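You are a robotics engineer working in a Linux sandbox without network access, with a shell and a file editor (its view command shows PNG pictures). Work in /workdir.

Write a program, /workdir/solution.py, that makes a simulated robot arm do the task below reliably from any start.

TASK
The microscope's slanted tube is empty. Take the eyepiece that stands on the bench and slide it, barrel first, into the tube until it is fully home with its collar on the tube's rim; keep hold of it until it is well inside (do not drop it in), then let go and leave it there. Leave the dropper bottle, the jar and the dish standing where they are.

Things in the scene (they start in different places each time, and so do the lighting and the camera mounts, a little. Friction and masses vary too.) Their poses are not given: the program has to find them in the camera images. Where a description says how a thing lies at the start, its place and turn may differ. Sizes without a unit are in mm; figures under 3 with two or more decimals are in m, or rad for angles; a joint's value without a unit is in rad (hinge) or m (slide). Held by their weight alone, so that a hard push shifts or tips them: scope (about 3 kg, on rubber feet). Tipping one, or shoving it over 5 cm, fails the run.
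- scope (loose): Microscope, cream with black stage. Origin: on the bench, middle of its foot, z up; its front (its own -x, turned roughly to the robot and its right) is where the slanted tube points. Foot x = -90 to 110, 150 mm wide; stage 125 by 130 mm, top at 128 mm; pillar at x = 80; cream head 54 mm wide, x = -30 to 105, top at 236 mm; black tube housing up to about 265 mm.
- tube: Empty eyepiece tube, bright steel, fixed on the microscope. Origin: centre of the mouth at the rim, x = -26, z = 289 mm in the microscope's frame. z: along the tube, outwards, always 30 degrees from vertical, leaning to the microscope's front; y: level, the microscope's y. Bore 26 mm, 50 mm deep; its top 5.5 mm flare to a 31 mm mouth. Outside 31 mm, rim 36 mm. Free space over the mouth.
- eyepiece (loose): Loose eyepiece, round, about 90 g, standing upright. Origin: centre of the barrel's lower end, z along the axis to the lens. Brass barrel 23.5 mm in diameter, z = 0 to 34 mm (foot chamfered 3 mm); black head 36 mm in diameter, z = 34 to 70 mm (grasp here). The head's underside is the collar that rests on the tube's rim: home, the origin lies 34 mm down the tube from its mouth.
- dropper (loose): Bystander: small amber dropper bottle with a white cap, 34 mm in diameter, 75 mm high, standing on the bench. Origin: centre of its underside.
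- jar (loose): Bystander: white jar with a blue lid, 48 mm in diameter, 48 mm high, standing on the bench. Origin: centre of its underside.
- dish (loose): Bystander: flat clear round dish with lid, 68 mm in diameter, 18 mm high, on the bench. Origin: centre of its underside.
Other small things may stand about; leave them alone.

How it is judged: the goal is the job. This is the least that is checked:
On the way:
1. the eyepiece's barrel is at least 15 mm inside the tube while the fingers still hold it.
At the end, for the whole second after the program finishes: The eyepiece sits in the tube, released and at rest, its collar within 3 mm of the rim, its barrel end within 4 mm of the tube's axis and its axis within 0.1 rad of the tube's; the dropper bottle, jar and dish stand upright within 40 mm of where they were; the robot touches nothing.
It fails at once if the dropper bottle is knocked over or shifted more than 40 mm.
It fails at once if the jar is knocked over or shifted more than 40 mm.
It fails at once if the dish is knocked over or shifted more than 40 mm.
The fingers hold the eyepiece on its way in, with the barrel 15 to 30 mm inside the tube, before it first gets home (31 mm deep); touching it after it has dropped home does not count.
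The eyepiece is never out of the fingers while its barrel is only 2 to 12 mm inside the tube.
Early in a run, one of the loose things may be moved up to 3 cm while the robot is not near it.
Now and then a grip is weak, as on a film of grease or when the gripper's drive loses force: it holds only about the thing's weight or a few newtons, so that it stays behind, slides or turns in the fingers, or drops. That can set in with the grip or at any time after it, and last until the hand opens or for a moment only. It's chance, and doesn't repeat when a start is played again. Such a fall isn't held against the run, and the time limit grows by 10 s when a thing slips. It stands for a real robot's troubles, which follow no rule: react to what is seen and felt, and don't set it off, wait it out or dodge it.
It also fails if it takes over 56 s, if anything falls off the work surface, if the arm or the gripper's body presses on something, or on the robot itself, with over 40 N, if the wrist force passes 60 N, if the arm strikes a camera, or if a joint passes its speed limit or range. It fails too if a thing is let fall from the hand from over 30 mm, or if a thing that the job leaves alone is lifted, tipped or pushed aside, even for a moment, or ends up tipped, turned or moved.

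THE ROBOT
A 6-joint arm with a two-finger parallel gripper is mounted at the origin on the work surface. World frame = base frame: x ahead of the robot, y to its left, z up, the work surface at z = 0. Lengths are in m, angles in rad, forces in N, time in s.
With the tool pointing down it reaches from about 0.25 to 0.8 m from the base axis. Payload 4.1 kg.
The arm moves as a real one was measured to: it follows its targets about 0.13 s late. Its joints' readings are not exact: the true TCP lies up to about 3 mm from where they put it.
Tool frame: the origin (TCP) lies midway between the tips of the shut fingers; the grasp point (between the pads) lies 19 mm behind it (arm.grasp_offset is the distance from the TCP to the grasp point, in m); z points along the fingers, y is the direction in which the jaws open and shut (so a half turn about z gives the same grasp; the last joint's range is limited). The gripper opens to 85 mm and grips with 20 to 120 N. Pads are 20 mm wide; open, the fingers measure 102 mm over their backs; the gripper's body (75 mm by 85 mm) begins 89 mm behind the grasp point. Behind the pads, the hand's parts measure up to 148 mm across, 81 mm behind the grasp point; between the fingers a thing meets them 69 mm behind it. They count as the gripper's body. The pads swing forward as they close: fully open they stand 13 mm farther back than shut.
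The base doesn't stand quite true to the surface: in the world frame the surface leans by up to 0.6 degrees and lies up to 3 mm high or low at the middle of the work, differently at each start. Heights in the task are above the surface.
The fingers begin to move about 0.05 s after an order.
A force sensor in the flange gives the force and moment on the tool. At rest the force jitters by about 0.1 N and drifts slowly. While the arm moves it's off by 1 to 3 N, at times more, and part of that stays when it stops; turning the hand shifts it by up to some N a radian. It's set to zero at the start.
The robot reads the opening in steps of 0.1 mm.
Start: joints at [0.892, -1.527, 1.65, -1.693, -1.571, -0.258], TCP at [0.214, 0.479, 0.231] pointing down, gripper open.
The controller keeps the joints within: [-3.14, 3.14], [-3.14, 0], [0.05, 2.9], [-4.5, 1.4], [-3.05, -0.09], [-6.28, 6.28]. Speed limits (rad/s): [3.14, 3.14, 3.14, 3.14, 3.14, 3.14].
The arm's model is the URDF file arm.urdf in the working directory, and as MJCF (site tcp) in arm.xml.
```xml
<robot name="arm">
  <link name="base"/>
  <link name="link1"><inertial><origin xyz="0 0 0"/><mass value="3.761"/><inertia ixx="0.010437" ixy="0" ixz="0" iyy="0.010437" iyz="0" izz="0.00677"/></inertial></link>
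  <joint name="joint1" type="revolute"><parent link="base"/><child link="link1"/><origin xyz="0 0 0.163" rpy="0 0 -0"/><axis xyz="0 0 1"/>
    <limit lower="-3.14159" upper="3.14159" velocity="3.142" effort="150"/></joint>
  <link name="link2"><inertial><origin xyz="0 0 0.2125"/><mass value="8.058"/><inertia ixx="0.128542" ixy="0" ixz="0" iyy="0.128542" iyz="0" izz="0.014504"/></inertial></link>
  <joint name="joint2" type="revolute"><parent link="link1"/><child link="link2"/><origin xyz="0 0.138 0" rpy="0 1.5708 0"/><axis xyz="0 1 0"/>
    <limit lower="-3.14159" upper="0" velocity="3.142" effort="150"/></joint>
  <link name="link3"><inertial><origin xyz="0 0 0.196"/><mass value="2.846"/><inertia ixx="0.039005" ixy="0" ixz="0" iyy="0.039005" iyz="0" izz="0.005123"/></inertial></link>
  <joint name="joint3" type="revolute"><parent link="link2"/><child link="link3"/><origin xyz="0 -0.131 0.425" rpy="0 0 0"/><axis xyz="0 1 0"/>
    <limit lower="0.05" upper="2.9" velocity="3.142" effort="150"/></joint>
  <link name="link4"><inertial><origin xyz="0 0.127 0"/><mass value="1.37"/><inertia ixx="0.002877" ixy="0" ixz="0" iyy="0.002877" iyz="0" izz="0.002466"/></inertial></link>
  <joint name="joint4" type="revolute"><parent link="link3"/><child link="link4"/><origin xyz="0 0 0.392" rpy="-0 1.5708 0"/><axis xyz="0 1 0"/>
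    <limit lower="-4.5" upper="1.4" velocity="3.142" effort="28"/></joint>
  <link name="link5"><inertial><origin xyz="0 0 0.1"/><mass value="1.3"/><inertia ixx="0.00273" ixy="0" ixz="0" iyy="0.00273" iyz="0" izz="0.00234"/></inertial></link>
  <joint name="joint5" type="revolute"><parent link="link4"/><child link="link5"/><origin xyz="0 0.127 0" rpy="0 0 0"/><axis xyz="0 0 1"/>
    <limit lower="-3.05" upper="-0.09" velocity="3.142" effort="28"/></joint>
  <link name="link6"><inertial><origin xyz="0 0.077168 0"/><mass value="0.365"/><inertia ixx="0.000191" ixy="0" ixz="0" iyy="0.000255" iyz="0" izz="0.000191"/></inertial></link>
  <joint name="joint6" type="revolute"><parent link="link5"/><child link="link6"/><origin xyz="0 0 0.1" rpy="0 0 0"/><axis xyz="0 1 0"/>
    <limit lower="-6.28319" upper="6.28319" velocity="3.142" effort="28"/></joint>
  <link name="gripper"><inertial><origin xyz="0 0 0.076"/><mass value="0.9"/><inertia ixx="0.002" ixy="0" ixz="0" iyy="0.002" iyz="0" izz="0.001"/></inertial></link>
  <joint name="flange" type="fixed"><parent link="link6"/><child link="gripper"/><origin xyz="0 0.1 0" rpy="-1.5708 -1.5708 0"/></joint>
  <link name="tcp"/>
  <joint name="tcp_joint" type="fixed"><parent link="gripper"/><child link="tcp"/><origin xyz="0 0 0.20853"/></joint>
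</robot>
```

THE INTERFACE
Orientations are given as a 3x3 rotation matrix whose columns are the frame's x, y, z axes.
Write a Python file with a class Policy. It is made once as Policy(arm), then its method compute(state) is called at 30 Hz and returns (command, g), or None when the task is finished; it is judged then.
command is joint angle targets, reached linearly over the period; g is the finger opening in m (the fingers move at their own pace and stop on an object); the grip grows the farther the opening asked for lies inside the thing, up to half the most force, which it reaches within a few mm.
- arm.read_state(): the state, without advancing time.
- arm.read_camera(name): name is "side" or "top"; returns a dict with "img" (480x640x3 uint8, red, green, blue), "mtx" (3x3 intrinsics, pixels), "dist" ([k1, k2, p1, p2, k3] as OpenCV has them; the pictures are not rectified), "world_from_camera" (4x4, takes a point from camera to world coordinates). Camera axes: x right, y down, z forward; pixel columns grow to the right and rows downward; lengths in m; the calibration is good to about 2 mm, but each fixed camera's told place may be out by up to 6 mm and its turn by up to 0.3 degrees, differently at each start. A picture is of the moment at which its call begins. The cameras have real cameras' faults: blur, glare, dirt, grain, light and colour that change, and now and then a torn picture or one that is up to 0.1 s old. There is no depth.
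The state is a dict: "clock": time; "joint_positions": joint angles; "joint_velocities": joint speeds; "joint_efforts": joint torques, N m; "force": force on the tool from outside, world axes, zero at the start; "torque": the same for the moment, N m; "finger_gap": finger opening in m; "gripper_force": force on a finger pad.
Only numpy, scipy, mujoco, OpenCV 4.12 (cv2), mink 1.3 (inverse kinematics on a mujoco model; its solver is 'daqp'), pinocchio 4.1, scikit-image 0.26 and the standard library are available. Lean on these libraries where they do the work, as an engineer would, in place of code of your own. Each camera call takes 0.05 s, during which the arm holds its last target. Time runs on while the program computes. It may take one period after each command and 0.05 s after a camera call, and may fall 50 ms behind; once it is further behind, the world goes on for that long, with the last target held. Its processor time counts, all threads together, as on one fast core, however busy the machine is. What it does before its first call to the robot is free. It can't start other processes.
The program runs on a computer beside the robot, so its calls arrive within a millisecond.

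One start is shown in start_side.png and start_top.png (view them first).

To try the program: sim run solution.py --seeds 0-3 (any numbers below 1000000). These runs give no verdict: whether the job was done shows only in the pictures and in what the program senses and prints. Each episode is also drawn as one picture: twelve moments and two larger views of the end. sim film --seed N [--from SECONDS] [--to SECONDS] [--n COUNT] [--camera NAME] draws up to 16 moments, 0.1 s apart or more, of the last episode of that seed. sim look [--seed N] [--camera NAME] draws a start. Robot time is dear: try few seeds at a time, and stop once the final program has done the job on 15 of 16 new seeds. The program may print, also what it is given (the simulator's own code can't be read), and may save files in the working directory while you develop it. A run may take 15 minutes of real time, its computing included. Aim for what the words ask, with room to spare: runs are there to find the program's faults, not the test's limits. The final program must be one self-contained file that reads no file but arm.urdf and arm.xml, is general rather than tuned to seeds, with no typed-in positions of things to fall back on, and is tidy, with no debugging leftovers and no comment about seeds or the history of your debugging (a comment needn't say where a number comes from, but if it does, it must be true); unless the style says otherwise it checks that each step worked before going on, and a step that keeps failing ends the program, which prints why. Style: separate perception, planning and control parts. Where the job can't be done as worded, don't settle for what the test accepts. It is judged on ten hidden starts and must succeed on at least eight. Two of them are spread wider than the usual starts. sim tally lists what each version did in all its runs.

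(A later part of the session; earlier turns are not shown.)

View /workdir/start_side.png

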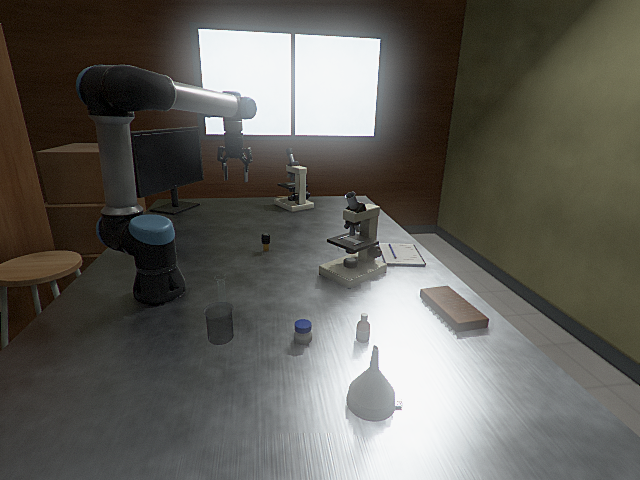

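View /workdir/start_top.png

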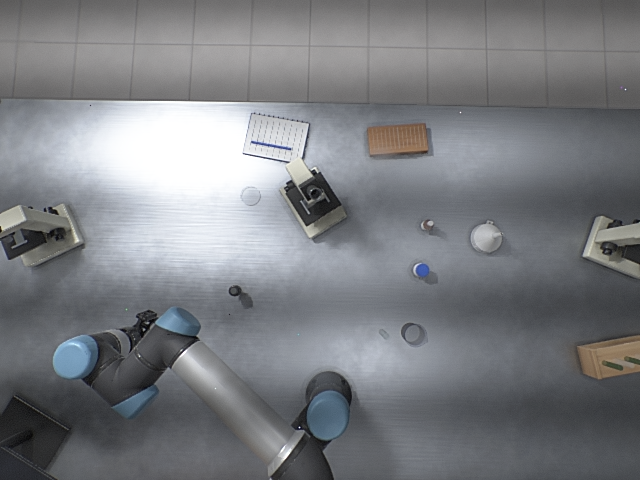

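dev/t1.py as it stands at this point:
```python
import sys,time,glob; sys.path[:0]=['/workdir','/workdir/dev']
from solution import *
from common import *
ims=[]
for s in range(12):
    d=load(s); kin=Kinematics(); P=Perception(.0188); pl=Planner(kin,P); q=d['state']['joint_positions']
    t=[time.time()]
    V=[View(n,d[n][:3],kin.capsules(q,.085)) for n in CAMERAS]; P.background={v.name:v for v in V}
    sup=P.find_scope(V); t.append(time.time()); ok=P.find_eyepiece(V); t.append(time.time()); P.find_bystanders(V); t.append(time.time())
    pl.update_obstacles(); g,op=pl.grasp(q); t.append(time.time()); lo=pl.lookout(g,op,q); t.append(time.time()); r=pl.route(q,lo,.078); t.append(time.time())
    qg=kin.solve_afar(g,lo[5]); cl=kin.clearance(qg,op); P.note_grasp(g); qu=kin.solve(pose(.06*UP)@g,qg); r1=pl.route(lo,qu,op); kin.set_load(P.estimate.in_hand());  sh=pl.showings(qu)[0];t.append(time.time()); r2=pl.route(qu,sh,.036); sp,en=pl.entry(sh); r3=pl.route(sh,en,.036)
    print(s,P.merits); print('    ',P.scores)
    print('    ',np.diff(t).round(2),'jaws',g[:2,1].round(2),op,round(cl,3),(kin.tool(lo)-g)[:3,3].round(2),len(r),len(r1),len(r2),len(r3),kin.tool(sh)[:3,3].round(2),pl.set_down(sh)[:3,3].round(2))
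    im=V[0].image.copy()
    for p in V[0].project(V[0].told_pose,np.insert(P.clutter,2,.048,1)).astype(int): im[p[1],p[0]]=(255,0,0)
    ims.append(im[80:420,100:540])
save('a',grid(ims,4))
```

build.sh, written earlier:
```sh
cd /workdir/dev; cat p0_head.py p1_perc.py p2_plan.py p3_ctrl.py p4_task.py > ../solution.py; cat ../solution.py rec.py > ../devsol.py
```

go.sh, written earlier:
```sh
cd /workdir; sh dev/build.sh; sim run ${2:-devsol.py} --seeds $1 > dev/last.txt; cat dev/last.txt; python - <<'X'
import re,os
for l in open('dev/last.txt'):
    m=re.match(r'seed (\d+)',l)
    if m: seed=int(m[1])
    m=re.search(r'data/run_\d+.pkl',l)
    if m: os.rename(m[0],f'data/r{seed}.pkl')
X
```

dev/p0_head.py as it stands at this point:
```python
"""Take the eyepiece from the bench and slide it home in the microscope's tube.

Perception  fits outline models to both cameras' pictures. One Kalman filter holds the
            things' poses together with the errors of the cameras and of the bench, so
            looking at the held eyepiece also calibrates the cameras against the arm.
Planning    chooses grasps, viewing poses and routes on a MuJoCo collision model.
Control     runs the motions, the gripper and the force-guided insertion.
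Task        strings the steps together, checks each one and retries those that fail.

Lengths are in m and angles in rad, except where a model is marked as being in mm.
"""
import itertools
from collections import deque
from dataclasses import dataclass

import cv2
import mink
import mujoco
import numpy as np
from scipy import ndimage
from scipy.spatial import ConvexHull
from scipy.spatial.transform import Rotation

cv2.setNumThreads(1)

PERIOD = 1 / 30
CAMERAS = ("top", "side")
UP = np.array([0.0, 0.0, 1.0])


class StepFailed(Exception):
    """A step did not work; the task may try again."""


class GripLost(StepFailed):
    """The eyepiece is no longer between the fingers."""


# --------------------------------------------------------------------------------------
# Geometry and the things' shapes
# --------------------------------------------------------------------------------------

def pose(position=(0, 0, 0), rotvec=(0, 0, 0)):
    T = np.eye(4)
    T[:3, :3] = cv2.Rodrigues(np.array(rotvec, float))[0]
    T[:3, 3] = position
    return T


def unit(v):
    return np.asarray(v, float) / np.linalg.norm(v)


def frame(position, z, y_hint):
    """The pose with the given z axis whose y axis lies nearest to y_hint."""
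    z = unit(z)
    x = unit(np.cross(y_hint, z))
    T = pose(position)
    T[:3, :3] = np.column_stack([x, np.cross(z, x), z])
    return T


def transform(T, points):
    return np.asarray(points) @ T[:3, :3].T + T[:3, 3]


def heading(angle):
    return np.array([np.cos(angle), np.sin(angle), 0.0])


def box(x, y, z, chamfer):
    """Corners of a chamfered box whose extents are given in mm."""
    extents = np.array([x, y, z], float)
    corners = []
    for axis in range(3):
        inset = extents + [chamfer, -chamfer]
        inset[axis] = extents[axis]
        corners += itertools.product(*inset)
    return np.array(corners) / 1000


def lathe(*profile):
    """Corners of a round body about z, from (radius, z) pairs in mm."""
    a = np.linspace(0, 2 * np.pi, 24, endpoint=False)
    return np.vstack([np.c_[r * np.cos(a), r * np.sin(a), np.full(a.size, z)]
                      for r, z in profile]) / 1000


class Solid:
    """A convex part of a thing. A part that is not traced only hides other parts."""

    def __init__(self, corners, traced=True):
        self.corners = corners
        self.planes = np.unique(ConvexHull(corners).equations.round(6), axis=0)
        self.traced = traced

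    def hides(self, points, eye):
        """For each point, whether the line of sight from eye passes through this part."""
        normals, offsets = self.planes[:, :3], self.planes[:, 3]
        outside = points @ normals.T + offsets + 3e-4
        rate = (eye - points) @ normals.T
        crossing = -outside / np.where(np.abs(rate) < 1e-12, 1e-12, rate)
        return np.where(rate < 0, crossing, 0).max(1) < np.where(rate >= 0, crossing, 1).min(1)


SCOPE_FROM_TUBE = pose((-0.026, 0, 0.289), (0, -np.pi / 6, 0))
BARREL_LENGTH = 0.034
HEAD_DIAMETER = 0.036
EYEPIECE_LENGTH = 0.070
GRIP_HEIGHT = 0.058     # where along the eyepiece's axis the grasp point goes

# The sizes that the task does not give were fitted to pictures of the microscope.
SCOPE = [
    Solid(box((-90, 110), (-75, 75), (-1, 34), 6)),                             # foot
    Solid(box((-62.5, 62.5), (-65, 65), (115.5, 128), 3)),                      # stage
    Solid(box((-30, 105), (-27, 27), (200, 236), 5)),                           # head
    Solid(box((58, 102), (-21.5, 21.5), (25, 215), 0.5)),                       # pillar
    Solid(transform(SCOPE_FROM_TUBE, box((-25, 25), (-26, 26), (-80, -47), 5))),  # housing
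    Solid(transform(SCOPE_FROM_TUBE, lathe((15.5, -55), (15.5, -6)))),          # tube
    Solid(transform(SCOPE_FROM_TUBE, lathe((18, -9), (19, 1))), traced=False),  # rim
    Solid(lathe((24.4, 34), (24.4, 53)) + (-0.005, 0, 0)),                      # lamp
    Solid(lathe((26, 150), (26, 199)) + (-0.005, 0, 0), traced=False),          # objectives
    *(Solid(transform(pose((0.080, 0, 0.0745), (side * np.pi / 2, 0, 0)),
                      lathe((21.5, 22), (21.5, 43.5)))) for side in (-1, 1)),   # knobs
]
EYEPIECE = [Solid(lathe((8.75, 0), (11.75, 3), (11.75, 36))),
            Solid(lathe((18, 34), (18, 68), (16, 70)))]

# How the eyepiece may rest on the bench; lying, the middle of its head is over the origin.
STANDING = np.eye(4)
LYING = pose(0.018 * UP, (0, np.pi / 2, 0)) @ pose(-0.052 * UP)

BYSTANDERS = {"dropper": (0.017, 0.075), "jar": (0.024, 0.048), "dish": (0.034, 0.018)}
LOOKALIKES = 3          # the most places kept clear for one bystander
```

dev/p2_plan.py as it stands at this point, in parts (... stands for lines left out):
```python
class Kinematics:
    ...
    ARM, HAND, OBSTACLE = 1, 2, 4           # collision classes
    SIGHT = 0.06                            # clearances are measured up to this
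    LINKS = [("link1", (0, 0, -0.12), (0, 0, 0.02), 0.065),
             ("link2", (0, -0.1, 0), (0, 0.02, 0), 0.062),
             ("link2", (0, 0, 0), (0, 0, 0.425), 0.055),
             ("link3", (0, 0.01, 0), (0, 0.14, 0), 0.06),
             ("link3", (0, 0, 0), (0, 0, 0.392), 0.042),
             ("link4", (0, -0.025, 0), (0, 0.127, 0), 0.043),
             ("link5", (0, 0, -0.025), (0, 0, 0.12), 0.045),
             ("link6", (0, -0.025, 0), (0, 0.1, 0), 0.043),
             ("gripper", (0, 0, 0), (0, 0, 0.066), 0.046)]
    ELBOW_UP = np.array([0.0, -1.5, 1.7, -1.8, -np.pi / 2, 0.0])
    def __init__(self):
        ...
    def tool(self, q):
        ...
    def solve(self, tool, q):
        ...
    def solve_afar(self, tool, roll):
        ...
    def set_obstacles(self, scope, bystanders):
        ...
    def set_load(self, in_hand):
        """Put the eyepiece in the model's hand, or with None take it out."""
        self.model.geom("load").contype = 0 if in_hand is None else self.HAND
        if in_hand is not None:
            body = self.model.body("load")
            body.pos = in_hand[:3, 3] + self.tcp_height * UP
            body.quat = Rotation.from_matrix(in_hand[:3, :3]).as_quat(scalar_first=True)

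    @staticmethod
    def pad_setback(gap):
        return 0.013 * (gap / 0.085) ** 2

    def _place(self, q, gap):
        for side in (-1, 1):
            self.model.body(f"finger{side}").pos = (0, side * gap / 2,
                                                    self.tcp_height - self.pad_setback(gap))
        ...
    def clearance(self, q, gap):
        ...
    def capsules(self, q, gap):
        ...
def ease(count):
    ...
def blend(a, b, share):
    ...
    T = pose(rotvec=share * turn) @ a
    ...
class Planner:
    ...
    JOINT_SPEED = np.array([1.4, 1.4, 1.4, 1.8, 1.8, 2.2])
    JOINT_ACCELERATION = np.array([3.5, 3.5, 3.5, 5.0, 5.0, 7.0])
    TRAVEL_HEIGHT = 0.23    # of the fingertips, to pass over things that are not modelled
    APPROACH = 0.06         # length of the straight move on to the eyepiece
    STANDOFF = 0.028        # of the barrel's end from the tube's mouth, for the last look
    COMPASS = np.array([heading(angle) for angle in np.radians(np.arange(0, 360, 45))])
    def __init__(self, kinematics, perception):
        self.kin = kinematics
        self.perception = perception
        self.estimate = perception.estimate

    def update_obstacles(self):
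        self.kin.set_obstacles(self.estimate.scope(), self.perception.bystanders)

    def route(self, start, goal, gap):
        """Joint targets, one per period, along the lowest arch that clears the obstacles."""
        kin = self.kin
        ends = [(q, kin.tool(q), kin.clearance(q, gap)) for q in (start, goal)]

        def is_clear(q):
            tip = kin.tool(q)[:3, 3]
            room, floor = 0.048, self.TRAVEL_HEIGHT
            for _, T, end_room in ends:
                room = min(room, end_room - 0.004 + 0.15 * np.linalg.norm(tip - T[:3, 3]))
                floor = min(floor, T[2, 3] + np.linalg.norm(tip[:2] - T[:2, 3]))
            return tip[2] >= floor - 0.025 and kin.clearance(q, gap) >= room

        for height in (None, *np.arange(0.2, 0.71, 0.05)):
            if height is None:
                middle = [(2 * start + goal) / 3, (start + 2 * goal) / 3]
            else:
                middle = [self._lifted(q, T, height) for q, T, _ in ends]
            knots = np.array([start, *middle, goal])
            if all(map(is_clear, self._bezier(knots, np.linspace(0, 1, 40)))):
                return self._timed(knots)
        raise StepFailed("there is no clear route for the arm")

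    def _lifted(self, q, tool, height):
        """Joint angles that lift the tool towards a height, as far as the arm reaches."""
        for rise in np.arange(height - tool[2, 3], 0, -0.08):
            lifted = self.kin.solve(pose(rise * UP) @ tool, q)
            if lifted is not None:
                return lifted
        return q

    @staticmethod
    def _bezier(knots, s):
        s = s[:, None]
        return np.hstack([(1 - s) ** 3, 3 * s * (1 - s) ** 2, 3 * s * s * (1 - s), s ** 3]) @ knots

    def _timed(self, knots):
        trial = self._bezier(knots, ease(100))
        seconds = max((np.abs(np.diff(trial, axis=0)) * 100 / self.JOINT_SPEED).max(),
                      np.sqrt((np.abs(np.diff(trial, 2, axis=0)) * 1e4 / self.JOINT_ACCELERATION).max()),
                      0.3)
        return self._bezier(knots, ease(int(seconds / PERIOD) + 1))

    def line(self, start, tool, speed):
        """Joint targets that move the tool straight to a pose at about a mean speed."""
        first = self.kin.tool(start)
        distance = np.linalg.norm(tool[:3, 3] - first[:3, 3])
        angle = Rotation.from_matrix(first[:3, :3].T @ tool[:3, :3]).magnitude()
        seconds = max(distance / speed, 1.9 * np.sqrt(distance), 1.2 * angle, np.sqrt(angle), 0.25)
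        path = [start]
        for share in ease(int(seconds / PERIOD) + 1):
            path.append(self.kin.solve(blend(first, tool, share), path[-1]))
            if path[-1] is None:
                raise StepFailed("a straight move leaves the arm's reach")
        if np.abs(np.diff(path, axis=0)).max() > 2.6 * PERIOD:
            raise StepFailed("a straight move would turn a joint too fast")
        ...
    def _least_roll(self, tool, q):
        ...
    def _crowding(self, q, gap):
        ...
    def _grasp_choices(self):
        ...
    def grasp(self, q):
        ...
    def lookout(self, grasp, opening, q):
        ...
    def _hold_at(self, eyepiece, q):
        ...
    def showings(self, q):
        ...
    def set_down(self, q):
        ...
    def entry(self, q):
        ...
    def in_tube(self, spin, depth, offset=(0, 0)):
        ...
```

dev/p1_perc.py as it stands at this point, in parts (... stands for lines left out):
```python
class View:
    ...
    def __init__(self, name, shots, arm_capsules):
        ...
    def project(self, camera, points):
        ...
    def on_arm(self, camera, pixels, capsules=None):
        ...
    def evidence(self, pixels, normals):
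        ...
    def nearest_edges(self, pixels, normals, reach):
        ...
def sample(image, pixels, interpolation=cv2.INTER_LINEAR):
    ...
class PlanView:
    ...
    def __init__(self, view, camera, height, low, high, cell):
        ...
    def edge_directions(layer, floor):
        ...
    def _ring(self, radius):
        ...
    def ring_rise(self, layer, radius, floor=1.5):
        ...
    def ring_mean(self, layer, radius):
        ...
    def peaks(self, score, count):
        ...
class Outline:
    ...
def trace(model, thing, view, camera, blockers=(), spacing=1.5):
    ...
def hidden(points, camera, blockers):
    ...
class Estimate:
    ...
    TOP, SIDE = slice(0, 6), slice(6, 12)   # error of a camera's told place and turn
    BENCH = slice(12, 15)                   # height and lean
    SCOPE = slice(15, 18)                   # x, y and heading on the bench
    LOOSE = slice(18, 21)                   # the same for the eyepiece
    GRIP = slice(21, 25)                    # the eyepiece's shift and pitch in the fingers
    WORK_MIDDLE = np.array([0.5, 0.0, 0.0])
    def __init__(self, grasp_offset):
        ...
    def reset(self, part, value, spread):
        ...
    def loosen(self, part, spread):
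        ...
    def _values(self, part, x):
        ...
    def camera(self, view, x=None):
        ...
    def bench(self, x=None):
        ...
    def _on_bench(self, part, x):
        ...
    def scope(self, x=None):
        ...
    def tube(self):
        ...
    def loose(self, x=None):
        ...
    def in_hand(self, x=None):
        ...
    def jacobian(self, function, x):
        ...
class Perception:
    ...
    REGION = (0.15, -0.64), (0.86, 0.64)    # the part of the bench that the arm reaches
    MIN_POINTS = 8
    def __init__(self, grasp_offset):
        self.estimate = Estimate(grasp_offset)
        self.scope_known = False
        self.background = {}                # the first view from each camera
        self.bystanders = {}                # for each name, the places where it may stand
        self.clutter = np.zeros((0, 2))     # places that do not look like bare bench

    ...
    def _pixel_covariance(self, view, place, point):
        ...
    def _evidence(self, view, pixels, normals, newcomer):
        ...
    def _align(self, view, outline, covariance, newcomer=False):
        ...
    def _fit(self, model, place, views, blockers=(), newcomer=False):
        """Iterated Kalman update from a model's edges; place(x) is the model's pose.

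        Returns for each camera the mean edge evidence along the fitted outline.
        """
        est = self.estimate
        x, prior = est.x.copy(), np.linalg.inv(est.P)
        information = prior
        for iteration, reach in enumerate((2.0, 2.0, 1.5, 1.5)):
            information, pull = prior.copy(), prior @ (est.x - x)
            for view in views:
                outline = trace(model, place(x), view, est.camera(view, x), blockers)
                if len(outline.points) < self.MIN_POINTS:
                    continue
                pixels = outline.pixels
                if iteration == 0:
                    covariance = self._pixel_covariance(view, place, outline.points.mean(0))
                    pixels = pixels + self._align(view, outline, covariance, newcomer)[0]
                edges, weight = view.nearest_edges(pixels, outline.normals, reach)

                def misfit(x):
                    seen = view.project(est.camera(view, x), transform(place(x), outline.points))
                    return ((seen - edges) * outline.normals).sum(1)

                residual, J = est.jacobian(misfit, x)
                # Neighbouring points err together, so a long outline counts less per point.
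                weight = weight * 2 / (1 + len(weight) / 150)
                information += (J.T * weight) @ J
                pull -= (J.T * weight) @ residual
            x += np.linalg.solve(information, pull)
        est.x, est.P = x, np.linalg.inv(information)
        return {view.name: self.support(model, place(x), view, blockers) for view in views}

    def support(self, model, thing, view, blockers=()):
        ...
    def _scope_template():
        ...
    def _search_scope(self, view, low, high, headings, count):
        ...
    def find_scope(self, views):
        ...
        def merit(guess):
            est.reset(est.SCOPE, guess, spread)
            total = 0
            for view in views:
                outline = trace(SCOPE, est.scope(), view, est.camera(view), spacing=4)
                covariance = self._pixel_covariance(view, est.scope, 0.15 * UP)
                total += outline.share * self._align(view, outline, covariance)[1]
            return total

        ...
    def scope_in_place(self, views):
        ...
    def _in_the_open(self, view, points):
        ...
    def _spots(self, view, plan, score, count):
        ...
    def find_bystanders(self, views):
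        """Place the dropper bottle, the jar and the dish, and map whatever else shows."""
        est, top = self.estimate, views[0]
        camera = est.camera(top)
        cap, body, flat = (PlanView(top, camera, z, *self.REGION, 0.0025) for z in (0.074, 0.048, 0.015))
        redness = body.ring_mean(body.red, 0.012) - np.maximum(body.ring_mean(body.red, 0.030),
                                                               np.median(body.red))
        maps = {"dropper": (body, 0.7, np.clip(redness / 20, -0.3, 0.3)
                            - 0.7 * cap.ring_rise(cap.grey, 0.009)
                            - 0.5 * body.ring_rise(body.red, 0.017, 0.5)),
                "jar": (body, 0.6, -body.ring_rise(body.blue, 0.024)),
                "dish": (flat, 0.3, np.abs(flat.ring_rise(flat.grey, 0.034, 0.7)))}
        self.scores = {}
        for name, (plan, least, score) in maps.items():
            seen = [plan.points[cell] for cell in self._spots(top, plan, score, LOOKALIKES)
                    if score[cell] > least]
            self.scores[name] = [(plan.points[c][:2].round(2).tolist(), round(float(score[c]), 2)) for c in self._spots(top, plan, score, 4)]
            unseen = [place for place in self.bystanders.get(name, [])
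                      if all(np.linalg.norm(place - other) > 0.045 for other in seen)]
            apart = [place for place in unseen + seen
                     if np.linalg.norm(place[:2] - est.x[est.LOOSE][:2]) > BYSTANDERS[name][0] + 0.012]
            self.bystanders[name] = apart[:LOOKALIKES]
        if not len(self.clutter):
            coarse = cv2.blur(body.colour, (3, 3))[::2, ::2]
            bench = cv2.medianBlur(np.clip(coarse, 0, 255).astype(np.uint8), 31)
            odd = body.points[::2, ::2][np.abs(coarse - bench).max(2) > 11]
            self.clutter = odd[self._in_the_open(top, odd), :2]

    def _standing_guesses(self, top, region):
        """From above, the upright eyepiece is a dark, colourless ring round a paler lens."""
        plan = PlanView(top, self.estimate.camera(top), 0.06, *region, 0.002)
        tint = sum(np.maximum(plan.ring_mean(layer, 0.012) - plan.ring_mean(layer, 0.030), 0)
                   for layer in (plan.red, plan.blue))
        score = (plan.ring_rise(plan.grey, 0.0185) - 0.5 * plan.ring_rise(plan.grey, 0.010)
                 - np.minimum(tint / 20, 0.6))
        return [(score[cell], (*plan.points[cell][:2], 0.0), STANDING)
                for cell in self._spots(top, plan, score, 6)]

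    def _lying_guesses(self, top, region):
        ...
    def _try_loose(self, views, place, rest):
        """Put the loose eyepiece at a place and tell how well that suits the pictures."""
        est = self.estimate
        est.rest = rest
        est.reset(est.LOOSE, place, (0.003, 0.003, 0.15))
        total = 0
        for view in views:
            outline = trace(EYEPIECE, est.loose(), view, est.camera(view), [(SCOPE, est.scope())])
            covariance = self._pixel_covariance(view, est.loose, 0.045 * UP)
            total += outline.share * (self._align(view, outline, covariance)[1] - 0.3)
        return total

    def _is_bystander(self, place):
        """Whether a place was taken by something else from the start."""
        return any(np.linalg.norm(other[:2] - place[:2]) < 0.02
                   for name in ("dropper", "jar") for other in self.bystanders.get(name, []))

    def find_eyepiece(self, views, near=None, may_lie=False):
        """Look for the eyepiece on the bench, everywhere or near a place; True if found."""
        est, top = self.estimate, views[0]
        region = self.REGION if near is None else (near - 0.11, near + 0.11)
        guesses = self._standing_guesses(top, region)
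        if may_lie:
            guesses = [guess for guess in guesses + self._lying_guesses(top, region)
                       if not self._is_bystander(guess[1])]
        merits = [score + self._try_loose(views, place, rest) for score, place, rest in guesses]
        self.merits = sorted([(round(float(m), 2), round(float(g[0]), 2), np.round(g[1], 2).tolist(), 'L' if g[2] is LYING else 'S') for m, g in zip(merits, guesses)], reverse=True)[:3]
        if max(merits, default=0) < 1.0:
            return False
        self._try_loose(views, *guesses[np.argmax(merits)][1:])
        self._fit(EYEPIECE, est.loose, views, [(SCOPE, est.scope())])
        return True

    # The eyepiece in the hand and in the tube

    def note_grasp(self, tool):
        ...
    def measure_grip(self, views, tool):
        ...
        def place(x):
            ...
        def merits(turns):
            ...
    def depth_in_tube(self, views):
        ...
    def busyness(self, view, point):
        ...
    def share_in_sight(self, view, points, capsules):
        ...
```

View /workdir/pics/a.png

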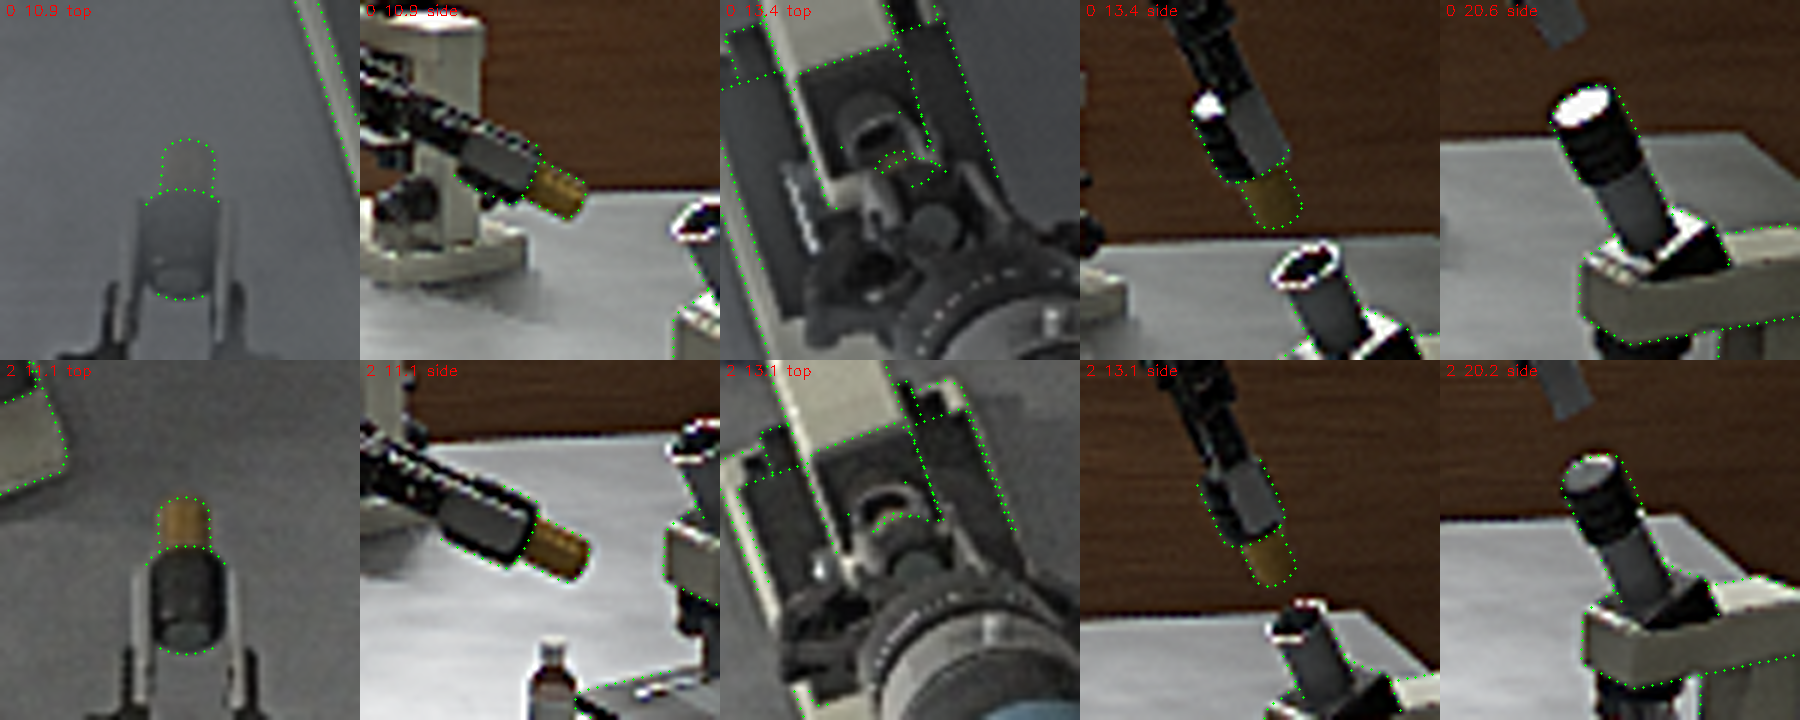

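```bash
cd /workdir/dev; cat > ed.py <<'E'
def sub(path, old, new):
    s=open(path).read(); assert s.count(old)==1,(path,old,s.count(old)); open(path,'w').write(s.replace(old,new))
def cut(path, start, end, new):
    s=open(path).read(); i=s.index(start); j=s.index(end,i) if end else len(s); open(path,'w').write(s[:i]+new+s[j:])
E
python - <<'E'
from ed import *
sub('p0_head.py','from scipy import ndimage\n','from scipy import ndimage\nfrom scipy.interpolate import BPoly\n')
sub('p0_head.py','LOOKALIKES = 3','LOOKALIKES = 5')
p='p2_plan.py'
cut(p,'    def route(','    def _lifted','''    def route(self, start, goal, gap):
        """Joint targets, one per period, along the quickest arch that clears the obstacles."""
        kin = self.kin
        ends = [(q, kin.tool(q), kin.clearance(q, gap)) for q in (start, goal)]

        def is_clear(q, room):
            tip, floor = kin.tool(q)[:3, 3], self.TRAVEL_HEIGHT
            for _, T, end_room in ends:
                room = min(room, end_room - 0.004 + 0.15 * np.linalg.norm(tip - T[:3, 3]))
                floor = min(floor, T[2, 3] + np.linalg.norm(tip[:2] - T[:2, 3]))
            return tip[2] >= floor - 0.025 and kin.clearance(q, gap) >= room

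        arches = [[start, goal]]
        for height in np.arange(0.2, 0.66, 0.05):
            a, b = (self._lifted(q, T, height) for q, T, _ in ends)
            arches += [[start, a, b, goal], [start, a, a, b, b, goal],
                       [start, a, a, a, a, b, b, b, b, goal]]
        paths = sorted(map(self._timed, arches), key=len)
        # The wider margin allows for a thing having been moved since it was seen.
        for room, path in itertools.product((0.048, 0.02), paths):
            if all(is_clear(q, room) for q in path[::2]):
                return path
        raise StepFailed("there is no clear route for the arm")

''')
cut(p,'    @staticmethod\n    def _bezier','    def line(','''    def _timed(self, knots):
        """Targets along a Bezier curve, slowed until speeds and accelerations are in bounds."""
        curve = BPoly(np.array(knots)[:, None], [0, 1])
        s = np.linspace(0, 1, 200)
        pace = np.linalg.norm(curve(s, 1) / self.JOINT_SPEED, axis=1)
        run = np.r_[0, np.cumsum(pace[1:] + 0.3 * pace.mean() + 1e-9)]

        def targets(count):
            return curve(np.interp(ease(count) * run[-1], run, s))

        speed = np.abs(np.diff(targets(40), axis=0)) * 40 / self.JOINT_SPEED
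        acceleration = np.abs(np.diff(targets(40), 2, axis=0)) * 40 ** 2 / self.JOINT_ACCELERATION
        return targets(int(max(speed.max(), np.sqrt(acceleration.max()), 0.3) / PERIOD) + 1)

''')
p='p1_perc.py'
sub(p,'''            seen = [plan.points[cell] for cell in self._spots(top, plan, score, LOOKALIKES)
                    if score[cell] > least]
''','''            cells = self._spots(top, plan, score, LOOKALIKES)
            seen = [plan.points[c] for c in cells if score[c] > max(least, score[cells[0]] - slack)]
''')
sub(p,'for name, (plan, least, score) in','for name, (plan, least, slack, score) in')
sub(p,'(body, 0.7, np','(body, 0.85, 0.15, np'); sub(p,'(body, 0.6, -','(body, 0.6, 0.15, -'); sub(p,'(flat, 0.3, np','(flat, 0.5, 0.4, np')
sub(p,'''        total = 0
        for view in views:
            outline = trace(EYEPIECE''','''        # Anywhere but at its first place, the eyepiece must be new to the pictures.
        newcomer = self.first_place is not None and np.linalg.norm(self.first_place - place[:2]) > 0.06
        total = 0
        for view in views:
            outline = trace(EYEPIECE''')
sub(p,'(self._align(view, outline, covariance)[1] - 0.3)','(self._align(view, outline, covariance, newcomer)[1] - 0.3)')
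cut(p,'    def _is_bystander','    def find_eyepiece','')
sub(p,'''            guesses = [guess for guess in guesses + self._lying_guesses(top, region)
                       if not self._is_bystander(guess[1])]
''','''            guesses += self._lying_guesses(top, region)
''')
sub(p,'''views, [(SCOPE, est.scope())])
        return True
''','''views, [(SCOPE, est.scope())])
        if self.first_place is None:
            self.first_place = est.x[est.LOOSE][:2].copy()
        return True
''')
sub(p,'''        self.bystanders = {}   ''','''        self.first_place = None             # where the eyepiece stood in those views
        self.bystanders = {}   ''')
E
sh build.sh; cd ..; python dev/t1.py | grep -v dropper
```

View /workdir/pics/a.png

```text
0 [(1.59, 0.88, [0.53, 0.34, 0.0], 'S'), (0.76, 0.54, [0.21, -0.24, 0.0], 'S'), (0.68, 0.51, [0.8, 0.15, 0.0], 'S')]
     [0.38 0.18 0.19 0.17 0.1  0.04 0.15] jaws [-0.5  -0.87] 0.074 0.06 [-0.03  0.03  0.09] 43 22 52 49 [0.5  0.11 0.29] [0.42 0.12 0.04]
1 [(1.69, 0.94, [0.42, 0.23, 0.0], 'S'), (0.89, 0.62, [0.61, 0.36, 0.0], 'S'), (0.61, 0.53, [0.79, 0.16, 0.0], 'S')]
     [0.34 0.16 0.16 0.16 0.09 0.05 0.15] jaws [-0. -1.] 0.074 0.06 [ 0.04 -0.    0.09] 50 29 75 74 [0.58 0.14 0.29] [0.5  0.12 0.04]
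2 [(2.1, 1.13, [0.41, -0.22, 0.0], 'S'), (1.08, 0.61, [0.59, 0.31, 0.0], 'S'), (0.92, 0.52, [0.59, 0.34, 0.0], 'S')]
     [0.35 0.18 0.17 0.16 0.09 0.05 0.14] jaws [ 0.5  -0.87] 0.074 0.06 [ 0.04 -0.    0.09] 83 28 30 35 [ 0.5  -0.1   0.29] [ 0.42 -0.08  0.04]
3 [(1.75, 0.96, [0.47, 0.37, 0.0], 'S'), (0.9, 0.73, [0.57, 0.01, 0.0], 'S'), (0.74, 0.58, [0.79, 0.15, 0.0], 'S')]
     [0.3  0.17 0.16 0.16 0.08 0.08 0.16] jaws [ 0.26 -0.97] 0.074 0.047 [0.04 0.   0.09] 60 31 53 67 [0.5  0.13 0.29] [0.62 0.16 0.04]
4 [(1.95, 1.16, [0.45, -0.17, 0.0], 'S'), (1.19, 0.67, [0.46, 0.23, 0.0], 'S'), (0.67, 0.51, [0.6, 0.31, 0.0], 'S')]
     [0.33 0.18 0.18 0.18 0.09 0.04 0.13] jaws [ 0.26 -0.97] 0.074 0.06 [-0.04  0.    0.09] 93 25 32 36 [ 0.5  -0.15  0.29] [ 0.38 -0.08  0.04]
5 [(1.91, 0.94, [0.67, -0.23, 0.0], 'S'), (0.82, 0.57, [0.21, -0.24, 0.0], 'S'), (0.78, 0.61, [0.76, 0.11, 0.0], 'S')]
     [0.33 0.18 0.19 0.23 0.12 0.11 0.22] jaws [ 0. -1.] 0.074 0.06 [ 0.02 -0.    0.09] 97 28 46 37 [ 0.5  -0.2   0.29] [ 0.38 -0.12  0.04]
6 [(2.08, 1.23, [0.43, -0.29, 0.0], 'S'), (0.71, 0.6, [0.59, -0.38, 0.0], 'S'), (0.66, 0.55, [0.77, 0.11, 0.0], 'S')]
     [0.32 0.17 0.18 0.15 0.08 0.03 0.14] jaws [-0.26 -0.97] 0.074 0.06 [-0.04  0.    0.09] 107 23 32 38 [ 0.5  -0.09  0.29] [ 0.42 -0.12  0.04]
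7 [(2.03, 1.05, [0.4, 0.4, 0.0], 'S'), (0.91, 0.61, [0.55, 0.31, 0.0], 'S'), (0.83, 0.55, [0.53, 0.28, 0.0], 'S')]
     [0.33 0.17 0.17 0.17 0.09 0.03 0.15] jaws [-0.26 -0.97] 0.074 0.06 [-0.04 -0.    0.09] 37 23 80 61 [0.58 0.18 0.29] [0.46 0.2  0.04]
8 [(1.85, 1.02, [0.54, 0.27, 0.0], 'S'), (0.87, 0.51, [0.49, 0.19, 0.0], 'S'), (0.63, 0.48, [0.79, 0.14, 0.0], 'S')]
     [0.32 0.17 0.17 0.22 0.09 0.03 0.12] jaws [ 0.5  -0.87] 0.074 0.035 [-0.05  0.05  0.11] 29 23 42 62 [0.58 0.27 0.29] [0.42 0.32 0.04]
9 [(2.01, 0.99, [0.63, -0.29, 0.0], 'S'), (1.25, 0.64, [0.53, 0.32, 0.0], 'S'), (0.67, 0.55, [0.35, -0.33, 0.0], 'S')]
     [0.33 0.19 0.18 0.22 0.11 0.09 0.23] jaws [ 0.26 -0.97] 0.074 0.06 [0.02 0.   0.09] 79 26 42 41 [ 0.5  -0.22  0.29] [0.38 0.04 0.04]
10 [(1.86, 0.94, [0.54, 0.36, 0.0], 'S'), (1.2, 0.66, [0.42, 0.22, 0.0], 'S'), (0.67, 0.5, [0.8, 0.19, 0.0], 'S')]
     [0.35 0.18 0.19 0.17 0.1  0.04 0.16] jaws [ 0.26 -0.97] 0.074 0.06 [-0.03  0.03  0.08] 33 22 66 63 [0.58 0.08 0.29] [0.46 0.04 0.04]
11 [(1.37, 1.0, [0.53, 0.37, 0.0], 'S'), (0.97, 0.6, [0.41, 0.23, 0.0], 'S'), (0.9, 0.53, [0.42, -0.24, 0.0], 'S')]
     [0.36 0.16 0.18 0.2  0.11 0.1  0.24] jaws [ 0.26 -0.97] 0.074 0.06 [0.04 0.   0.09] 50 33 55 60 [0.5  0.13 0.29] [0.5  0.2  0.04]
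```

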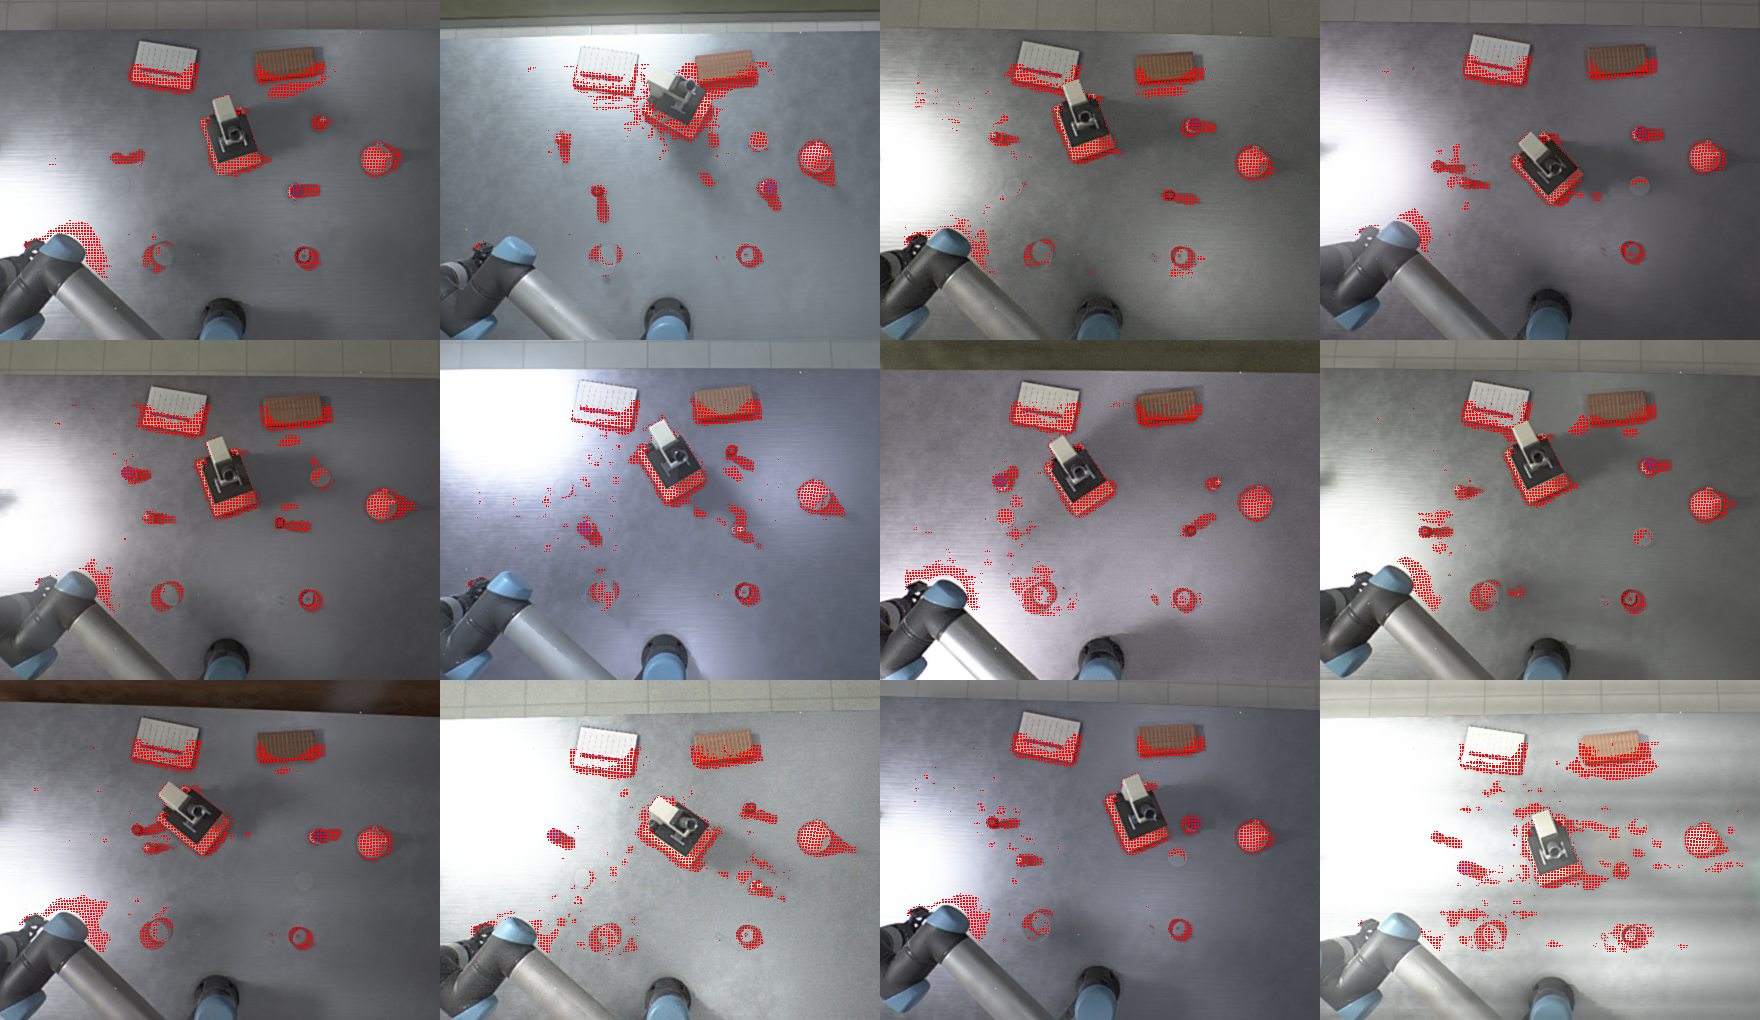

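```bash
cd /workdir/dev; python - <<'E'
from ed import *
p='p1_perc.py'
sub(p,'''        score = (plan.ring_rise(plan.grey, 0.0185) - 0.5 * plan.ring_rise(plan.grey, 0.010)
                 - np.minimum(tint / 20, 0.6))
''','''        whiteness = plan.ring_mean(plan.grey, 0.004) - plan.ring_mean(plan.grey, 0.030)
        score = (plan.ring_rise(plan.grey, 0.0185) - 0.9 * plan.ring_rise(plan.grey, 0.0105)
                 - np.minimum(tint / 20, 0.6) - np.clip(whiteness / 60, 0, 0.5))
''')
sub(p,'''top), 0.06, *region, 0.002)''','''top), 0.064, *region, 0.002)''')
E
sh build.sh; cd ..; python dev/t1.py | grep -v '^ '; sh dev/go.sh 3,8,9,11
```

```text
0 [(1.75, 1.04, [0.53, 0.34, 0.0], 'S'), (0.74, 0.5, [0.21, -0.24, 0.0], 'S'), (0.59, 0.6, [0.69, -0.06, 0.0], 'S')]
1 [(1.92, 1.16, [0.42, 0.23, 0.0], 'S'), (0.59, 0.56, [0.21, -0.23, 0.0], 'S'), (0.53, 0.63, [0.51, -0.53, 0.0], 'S')]
2 [(2.28, 1.32, [0.41, -0.22, 0.0], 'S'), (0.97, 0.57, [0.59, 0.34, 0.0], 'S'), (0.7, 0.57, [0.23, -0.24, 0.0], 'S')]
3 [(1.91, 1.12, [0.47, 0.37, 0.0], 'S'), (0.99, 0.82, [0.57, 0.01, 0.0], 'S'), (0.79, 0.5, [0.42, 0.27, 0.0], 'S')]
4 [(2.13, 1.33, [0.45, -0.17, 0.0], 'S'), (1.13, 0.61, [0.46, 0.22, 0.0], 'S'), (0.62, 0.52, [0.69, -0.02, 0.0], 'S')]
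5 [(2.12, 1.15, [0.67, -0.23, 0.0], 'S'), (0.52, 0.61, [0.5, -0.54, 0.0], 'S'), (0.35, 0.49, [0.2, 0.23, 0.0], 'S')]
6 [(2.31, 1.45, [0.43, -0.29, 0.0], 'S'), (0.78, 0.74, [0.7, 0.07, 0.0], 'S'), (0.72, 0.63, [0.22, -0.25, 0.0], 'S')]
7 [(2.25, 1.27, [0.4, 0.4, 0.0], 'S'), (0.94, 0.66, [0.53, 0.28, 0.0], 'S'), (0.58, 0.52, [0.73, 0.03, 0.0], 'S')]
8 [(2.01, 1.18, [0.54, 0.27, 0.0], 'S'), (0.78, 0.54, [0.55, 0.2, 0.0], 'S'), (0.55, 0.54, [0.22, -0.25, 0.0], 'S')]
9 [(2.25, 1.23, [0.63, -0.29, 0.0], 'S'), (1.14, 0.54, [0.53, 0.32, 0.0], 'S'), (0.55, 0.68, [0.51, -0.54, 0.0], 'S')]
10 [(2.07, 1.17, [0.54, 0.36, 0.0], 'S'), (1.11, 0.57, [0.42, 0.22, 0.0], 'S'), (0.9, 0.53, [0.55, 0.34, 0.0], 'S')]
11 [(1.49, 1.11, [0.53, 0.37, 0.0], 'S'), (0.95, 0.57, [0.41, 0.23, 0.0], 'S'), (0.66, 0.53, [0.55, 0.07, 0.0], 'S')]
seed 3: ran (23.42 s, 1.88 s of it while the program computed)
  peaks (forces smoothed over 0.04 s; joint_speed as a share of its limit): {'wrist_N': 10.96, 'joint_speed': 0.56}
  printed:
      0.1 s: DBG {'top': 0.71, 'side': 0.69} scope [0.4687 0.0025 0.77  ] eye [ 0.4708  0.371  -0.0428] [(1.9, 1.12, [0.47, 0.37, 0.0], 'S'), (1.0, 0.84, [0.57, 0.01, 0.0], 'S'), (0.8, 0.51, [0.42, 0.27, 0.0], 'S')]
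      3.6 s: DBG {'top': 0.7, 'side': 0.68} scope [0.4682 0.002  0.7689] eye [ 0.4701  0.3705 -0.0456] [(1.95, 1.17, [0.47, 0.37, 0.0], 'S'), (0.4, 0.24, [0.45, 0.35, 0.0], 'S'), (0.38, 0.33, [0.48, 0.34, 0.0], 'S')]
      7.9 s: DBG gripped 0.0324 59.1
     10.7 s: DBG grip False {'top': 0.71, 'side': 0.7} (0.65, 0.66, -0.0) [-0.4  1.1 -0.4  4. ]
     10.7 s: DBG {'top': 0.67, 'side': 0.69} scope [0.4685 0.0055 0.7698] [-4.2, 0.3, -3.7, -2.1, 1.8, -0.2, -0.9, -1.0, -1.8, 1.7, -2.5, 1.0, -3.2, -1.3, -7.4]
     13.7 s: DBG grip False {'side': 0.72} (0.66, 0.66, -0.0) [-0.6  1.  -0.6 -2. ]
     20.1 s: DBG stopped True depth 0.0347 offset [-0.0001  0.0003]
     21.8 s: DBG final 0.034 [0.15, 0.21, 0.25, 0.26, 0.26, 0.28, 0.27, 0.31, 0.33, 0.35, 0.37, 0.42, 0.44, 0.5, 0.52, 0.58, 0.49, 0.45]
     21.8 s: done: the eyepiece is home in the tube
    data/run_1799220199160406518.pkl
seed 8: ran (25.97 s, 2.64 s of it while the program computed)
  peaks (forces smoothed over 0.04 s; joint_speed as a share of its limit): {'wrist_N': 7.24, 'joint_speed': 0.56}
  printed:
      0.1 s: DBG {'top': 0.72, 'side': 0.59} scope [0.5832 0.0803 0.9325] eye [ 0.5443  0.2688 -0.0384] [(2.01, 1.18, [0.54, 0.27, 0.0], 'S'), (0.8, 0.55, [0.55, 0.2, 0.0], 'S'), (0.53, 0.52, [0.22, -0.25, 0.0], 'S')]
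      2.8 s: DBG {'top': 0.69, 'side': 0.59} scope [0.5827 0.0794 0.9308] eye [ 0.561   0.2723 -0.0214] [(1.77, 1.11, [0.56, 0.27, 0.0], 'S'), (0.46, 0.37, [0.57, 0.25, 0.0], 'S'), (0.15, 0.42, [0.49, 0.23, 0.0], 'S')]
      5.8 s: DBG {'top': 0.7, 'side': 0.57} scope [0.5828 0.0792 0.9266] eye [ 0.561   0.2715 -0.0196] [(1.74, 1.12, [0.56, 0.27, 0.0], 'S'), (0.61, 0.6, [0.56, 0.21, 0.0], 'S'), (0.52, 0.4, [0.57, 0.25, 0.0], 'S')]
     10.3 s: DBG gripped 0.0322 59.3
     12.9 s: DBG grip False {'top': 0.7, 'side': 0.62} (0.6, 0.62, -0.0) [0.4 1.3 3.  0.9]
     12.9 s: DBG {'top': 0.69, 'side': 0.61} scope [0.5825 0.082  0.9318] [-2.5, 0.3, -5.9, -0.5, 2.8, -1.3, -0.1, -0.2, 3.7, 1.7, -0.0, -1.5, -1.9, -1.2, 2.4]
     15.7 s: DBG grip False {'side': 0.69} (0.68, 0.68, -0.0) [1.2 1.2 1.9 0.3]
     22.7 s: DBG stopped True depth 0.0364 offset [0.0012 0.0015]
     24.4 s: DBG final 0.030000000000000002 [0.17, 0.22, 0.25, 0.27, 0.29, 0.3, 0.33, 0.35, 0.36, 0.38, 0.42, 0.46, 0.53, 0.63, 0.61, 0.61, 0.58, 0.55]
     24.4 s: done: the eyepiece is home in the tube
    data/run_1799220210807592839.pkl
seed 9: ran (25.23 s, 2.83 s of it while the program computed)
  peaks (forces smoothed over 0.04 s; joint_speed as a share of its limit): {'wrist_N': 8.36, 'joint_speed': 0.56}
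  printed:
      0.1 s: DBG {'top': 0.75, 'side': 0.72} scope [ 0.552  -0.0535  0.9272] eye [ 0.6298 -0.2902 -0.0414] [(2.35, 1.33, [0.63, -0.29, 0.0], 'S'), (1.19, 0.59, [0.53, 0.32, 0.0], 'S'), (0.54, 0.56, [0.77, 0.09, 0.0], 'S')]
      4.3 s: DBG {'top': 0.73, 'side': 0.7} scope [ 0.5517 -0.0535  0.926 ] eye [ 0.6164 -0.2705  0.004 ] [(2.36, 1.4, [0.62, -0.27, 0.0], 'S'), (0.82, 0.43, [0.62, -0.25, 0.0], 'S'), (0.51, 0.55, [0.59, -0.3, 0.0], 'S')]
      6.5 s: DBG {'top': 0.72, 'side': 0.7} scope [ 0.5517 -0.0536  0.9254] eye [ 0.6164 -0.2703 -0.0304] [(2.29, 1.32, [0.62, -0.27, 0.0], 'S'), (0.63, 0.38, [0.6, -0.29, 0.0], 'S'), (0.06, 0.36, [0.6, -0.24, 0.0], 'S')]
     11.0 s: DBG gripped 0.0325 59.1
     13.5 s: DBG grip False {'top': 0.73, 'side': 0.59} (0.6, 0.6, -0.0) [-2.5 -0.2  1.6  4.7]
     13.5 s: DBG {'top': 0.73, 'side': 0.7} scope [ 0.5516 -0.0539  0.9256] [2.7, 0.6, -5.7, -3.5, -2.4, -2.7, 1.0, -1.0, 1.8, -1.0, 5.7, -3.8, -1.8, -3.8, 5.7]
     15.7 s: DBG grip False {'side': 0.85} (0.7, 0.71, -0.0) [-1.  -0.1  0.6 -2.7]
     22.0 s: DBG stopped True depth 0.0343 offset [-0.0001  0.0002]
     23.6 s: DBG final 0.032 [0.22, 0.26, 0.29, 0.33, 0.36, 0.38, 0.39, 0.4, 0.42, 0.44, 0.47, 0.47, 0.52, 0.59, 0.63, 0.61, 0.63, 0.56]
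     23.6 s: done: the eyepiece is home in the tube
    data/run_1799220205453650759.pkl
seed 11: ran (24.82 s, 2.88 s of it while the program computed)
  peaks (forces smoothed over 0.04 s; joint_speed as a share of its limit): {'wrist_N': 8.37, 'joint_speed': 0.56}
  printed:
      0.1 s: DBG {'top': 0.73, 'side': 0.62} scope [ 0.4778 -0.008   0.3276] eye [ 0.5307  0.3759 -0.0217] [(1.61, 1.16, [0.53, 0.37, 0.0], 'S'), (0.92, 0.53, [0.41, 0.23, 0.0], 'S'), (0.74, 0.59, [0.55, 0.07, 0.0], 'S')]
      3.4 s: DBG {'top': 0.69, 'side': 0.68} scope [ 0.4775 -0.0092  0.3261] eye [ 0.536   0.3549 -0.0283] [(1.45, 1.1, [0.53, 0.35, 0.0], 'S'), (0.45, 0.43, [0.53, 0.32, 0.0], 'S'), (0.27, 0.32, [0.51, 0.34, 0.0], 'S')]
      5.1 s: DBG {'top': 0.69, 'side': 0.64} scope [ 0.4772 -0.0101  0.3266] eye [ 0.5353  0.3542 -0.0339] [(1.5, 1.16, [0.53, 0.35, 0.0], 'S'), (0.32, 0.4, [0.53, 0.32, 0.0], 'S'), (0.21, 0.3, [0.59, 0.43, 0.0], 'S')]
      9.5 s: DBG gripped 0.0320 59.7
     12.5 s: DBG grip False {'top': 0.77, 'side': 0.67} (0.65, 0.65, -0.0) [ 3.3  0.9 -1.6  5.5]
     12.5 s: DBG {'top': 0.69, 'side': 0.63} scope [ 0.4777 -0.0083  0.3306] [-2.0, -0.8, -4.6, -0.4, 2.2, -3.1, -3.9, 3.8, -0.9, -1.2, -1.6, 1.0, -3.4, -2.5, -0.9]
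     15.2 s: DBG grip False {'side': 0.6} (0.49, 0.51, -0.0) [ 2.3  1.  -0.2  5.4]
     21.5 s: DBG stopped True depth 0.0336 offset [0.0001 0.0002]
     23.2 s: DBG final 0.036000000000000004 [0.17, 0.2, 0.21, 0.25, 0.25, 0.28, 0.29, 0.27, 0.29, 0.33, 0.39, 0.44, 0.47, 0.51, 0.49, 0.51, 0.53, 0.52]
     23.2 s: done: the eyepiece is home in the tube
    data/run_1799220204557997539.pkl
seed 3 drawn, picture: /workdir/pics/film_18_3.png
seed 8 drawn, picture: /workdir/pics/film_18_8.png
seed 9 drawn, picture: /workdir/pics/film_18_9.png
seed 11 drawn, picture: /workdir/pics/film_18_11.png
4 run
```

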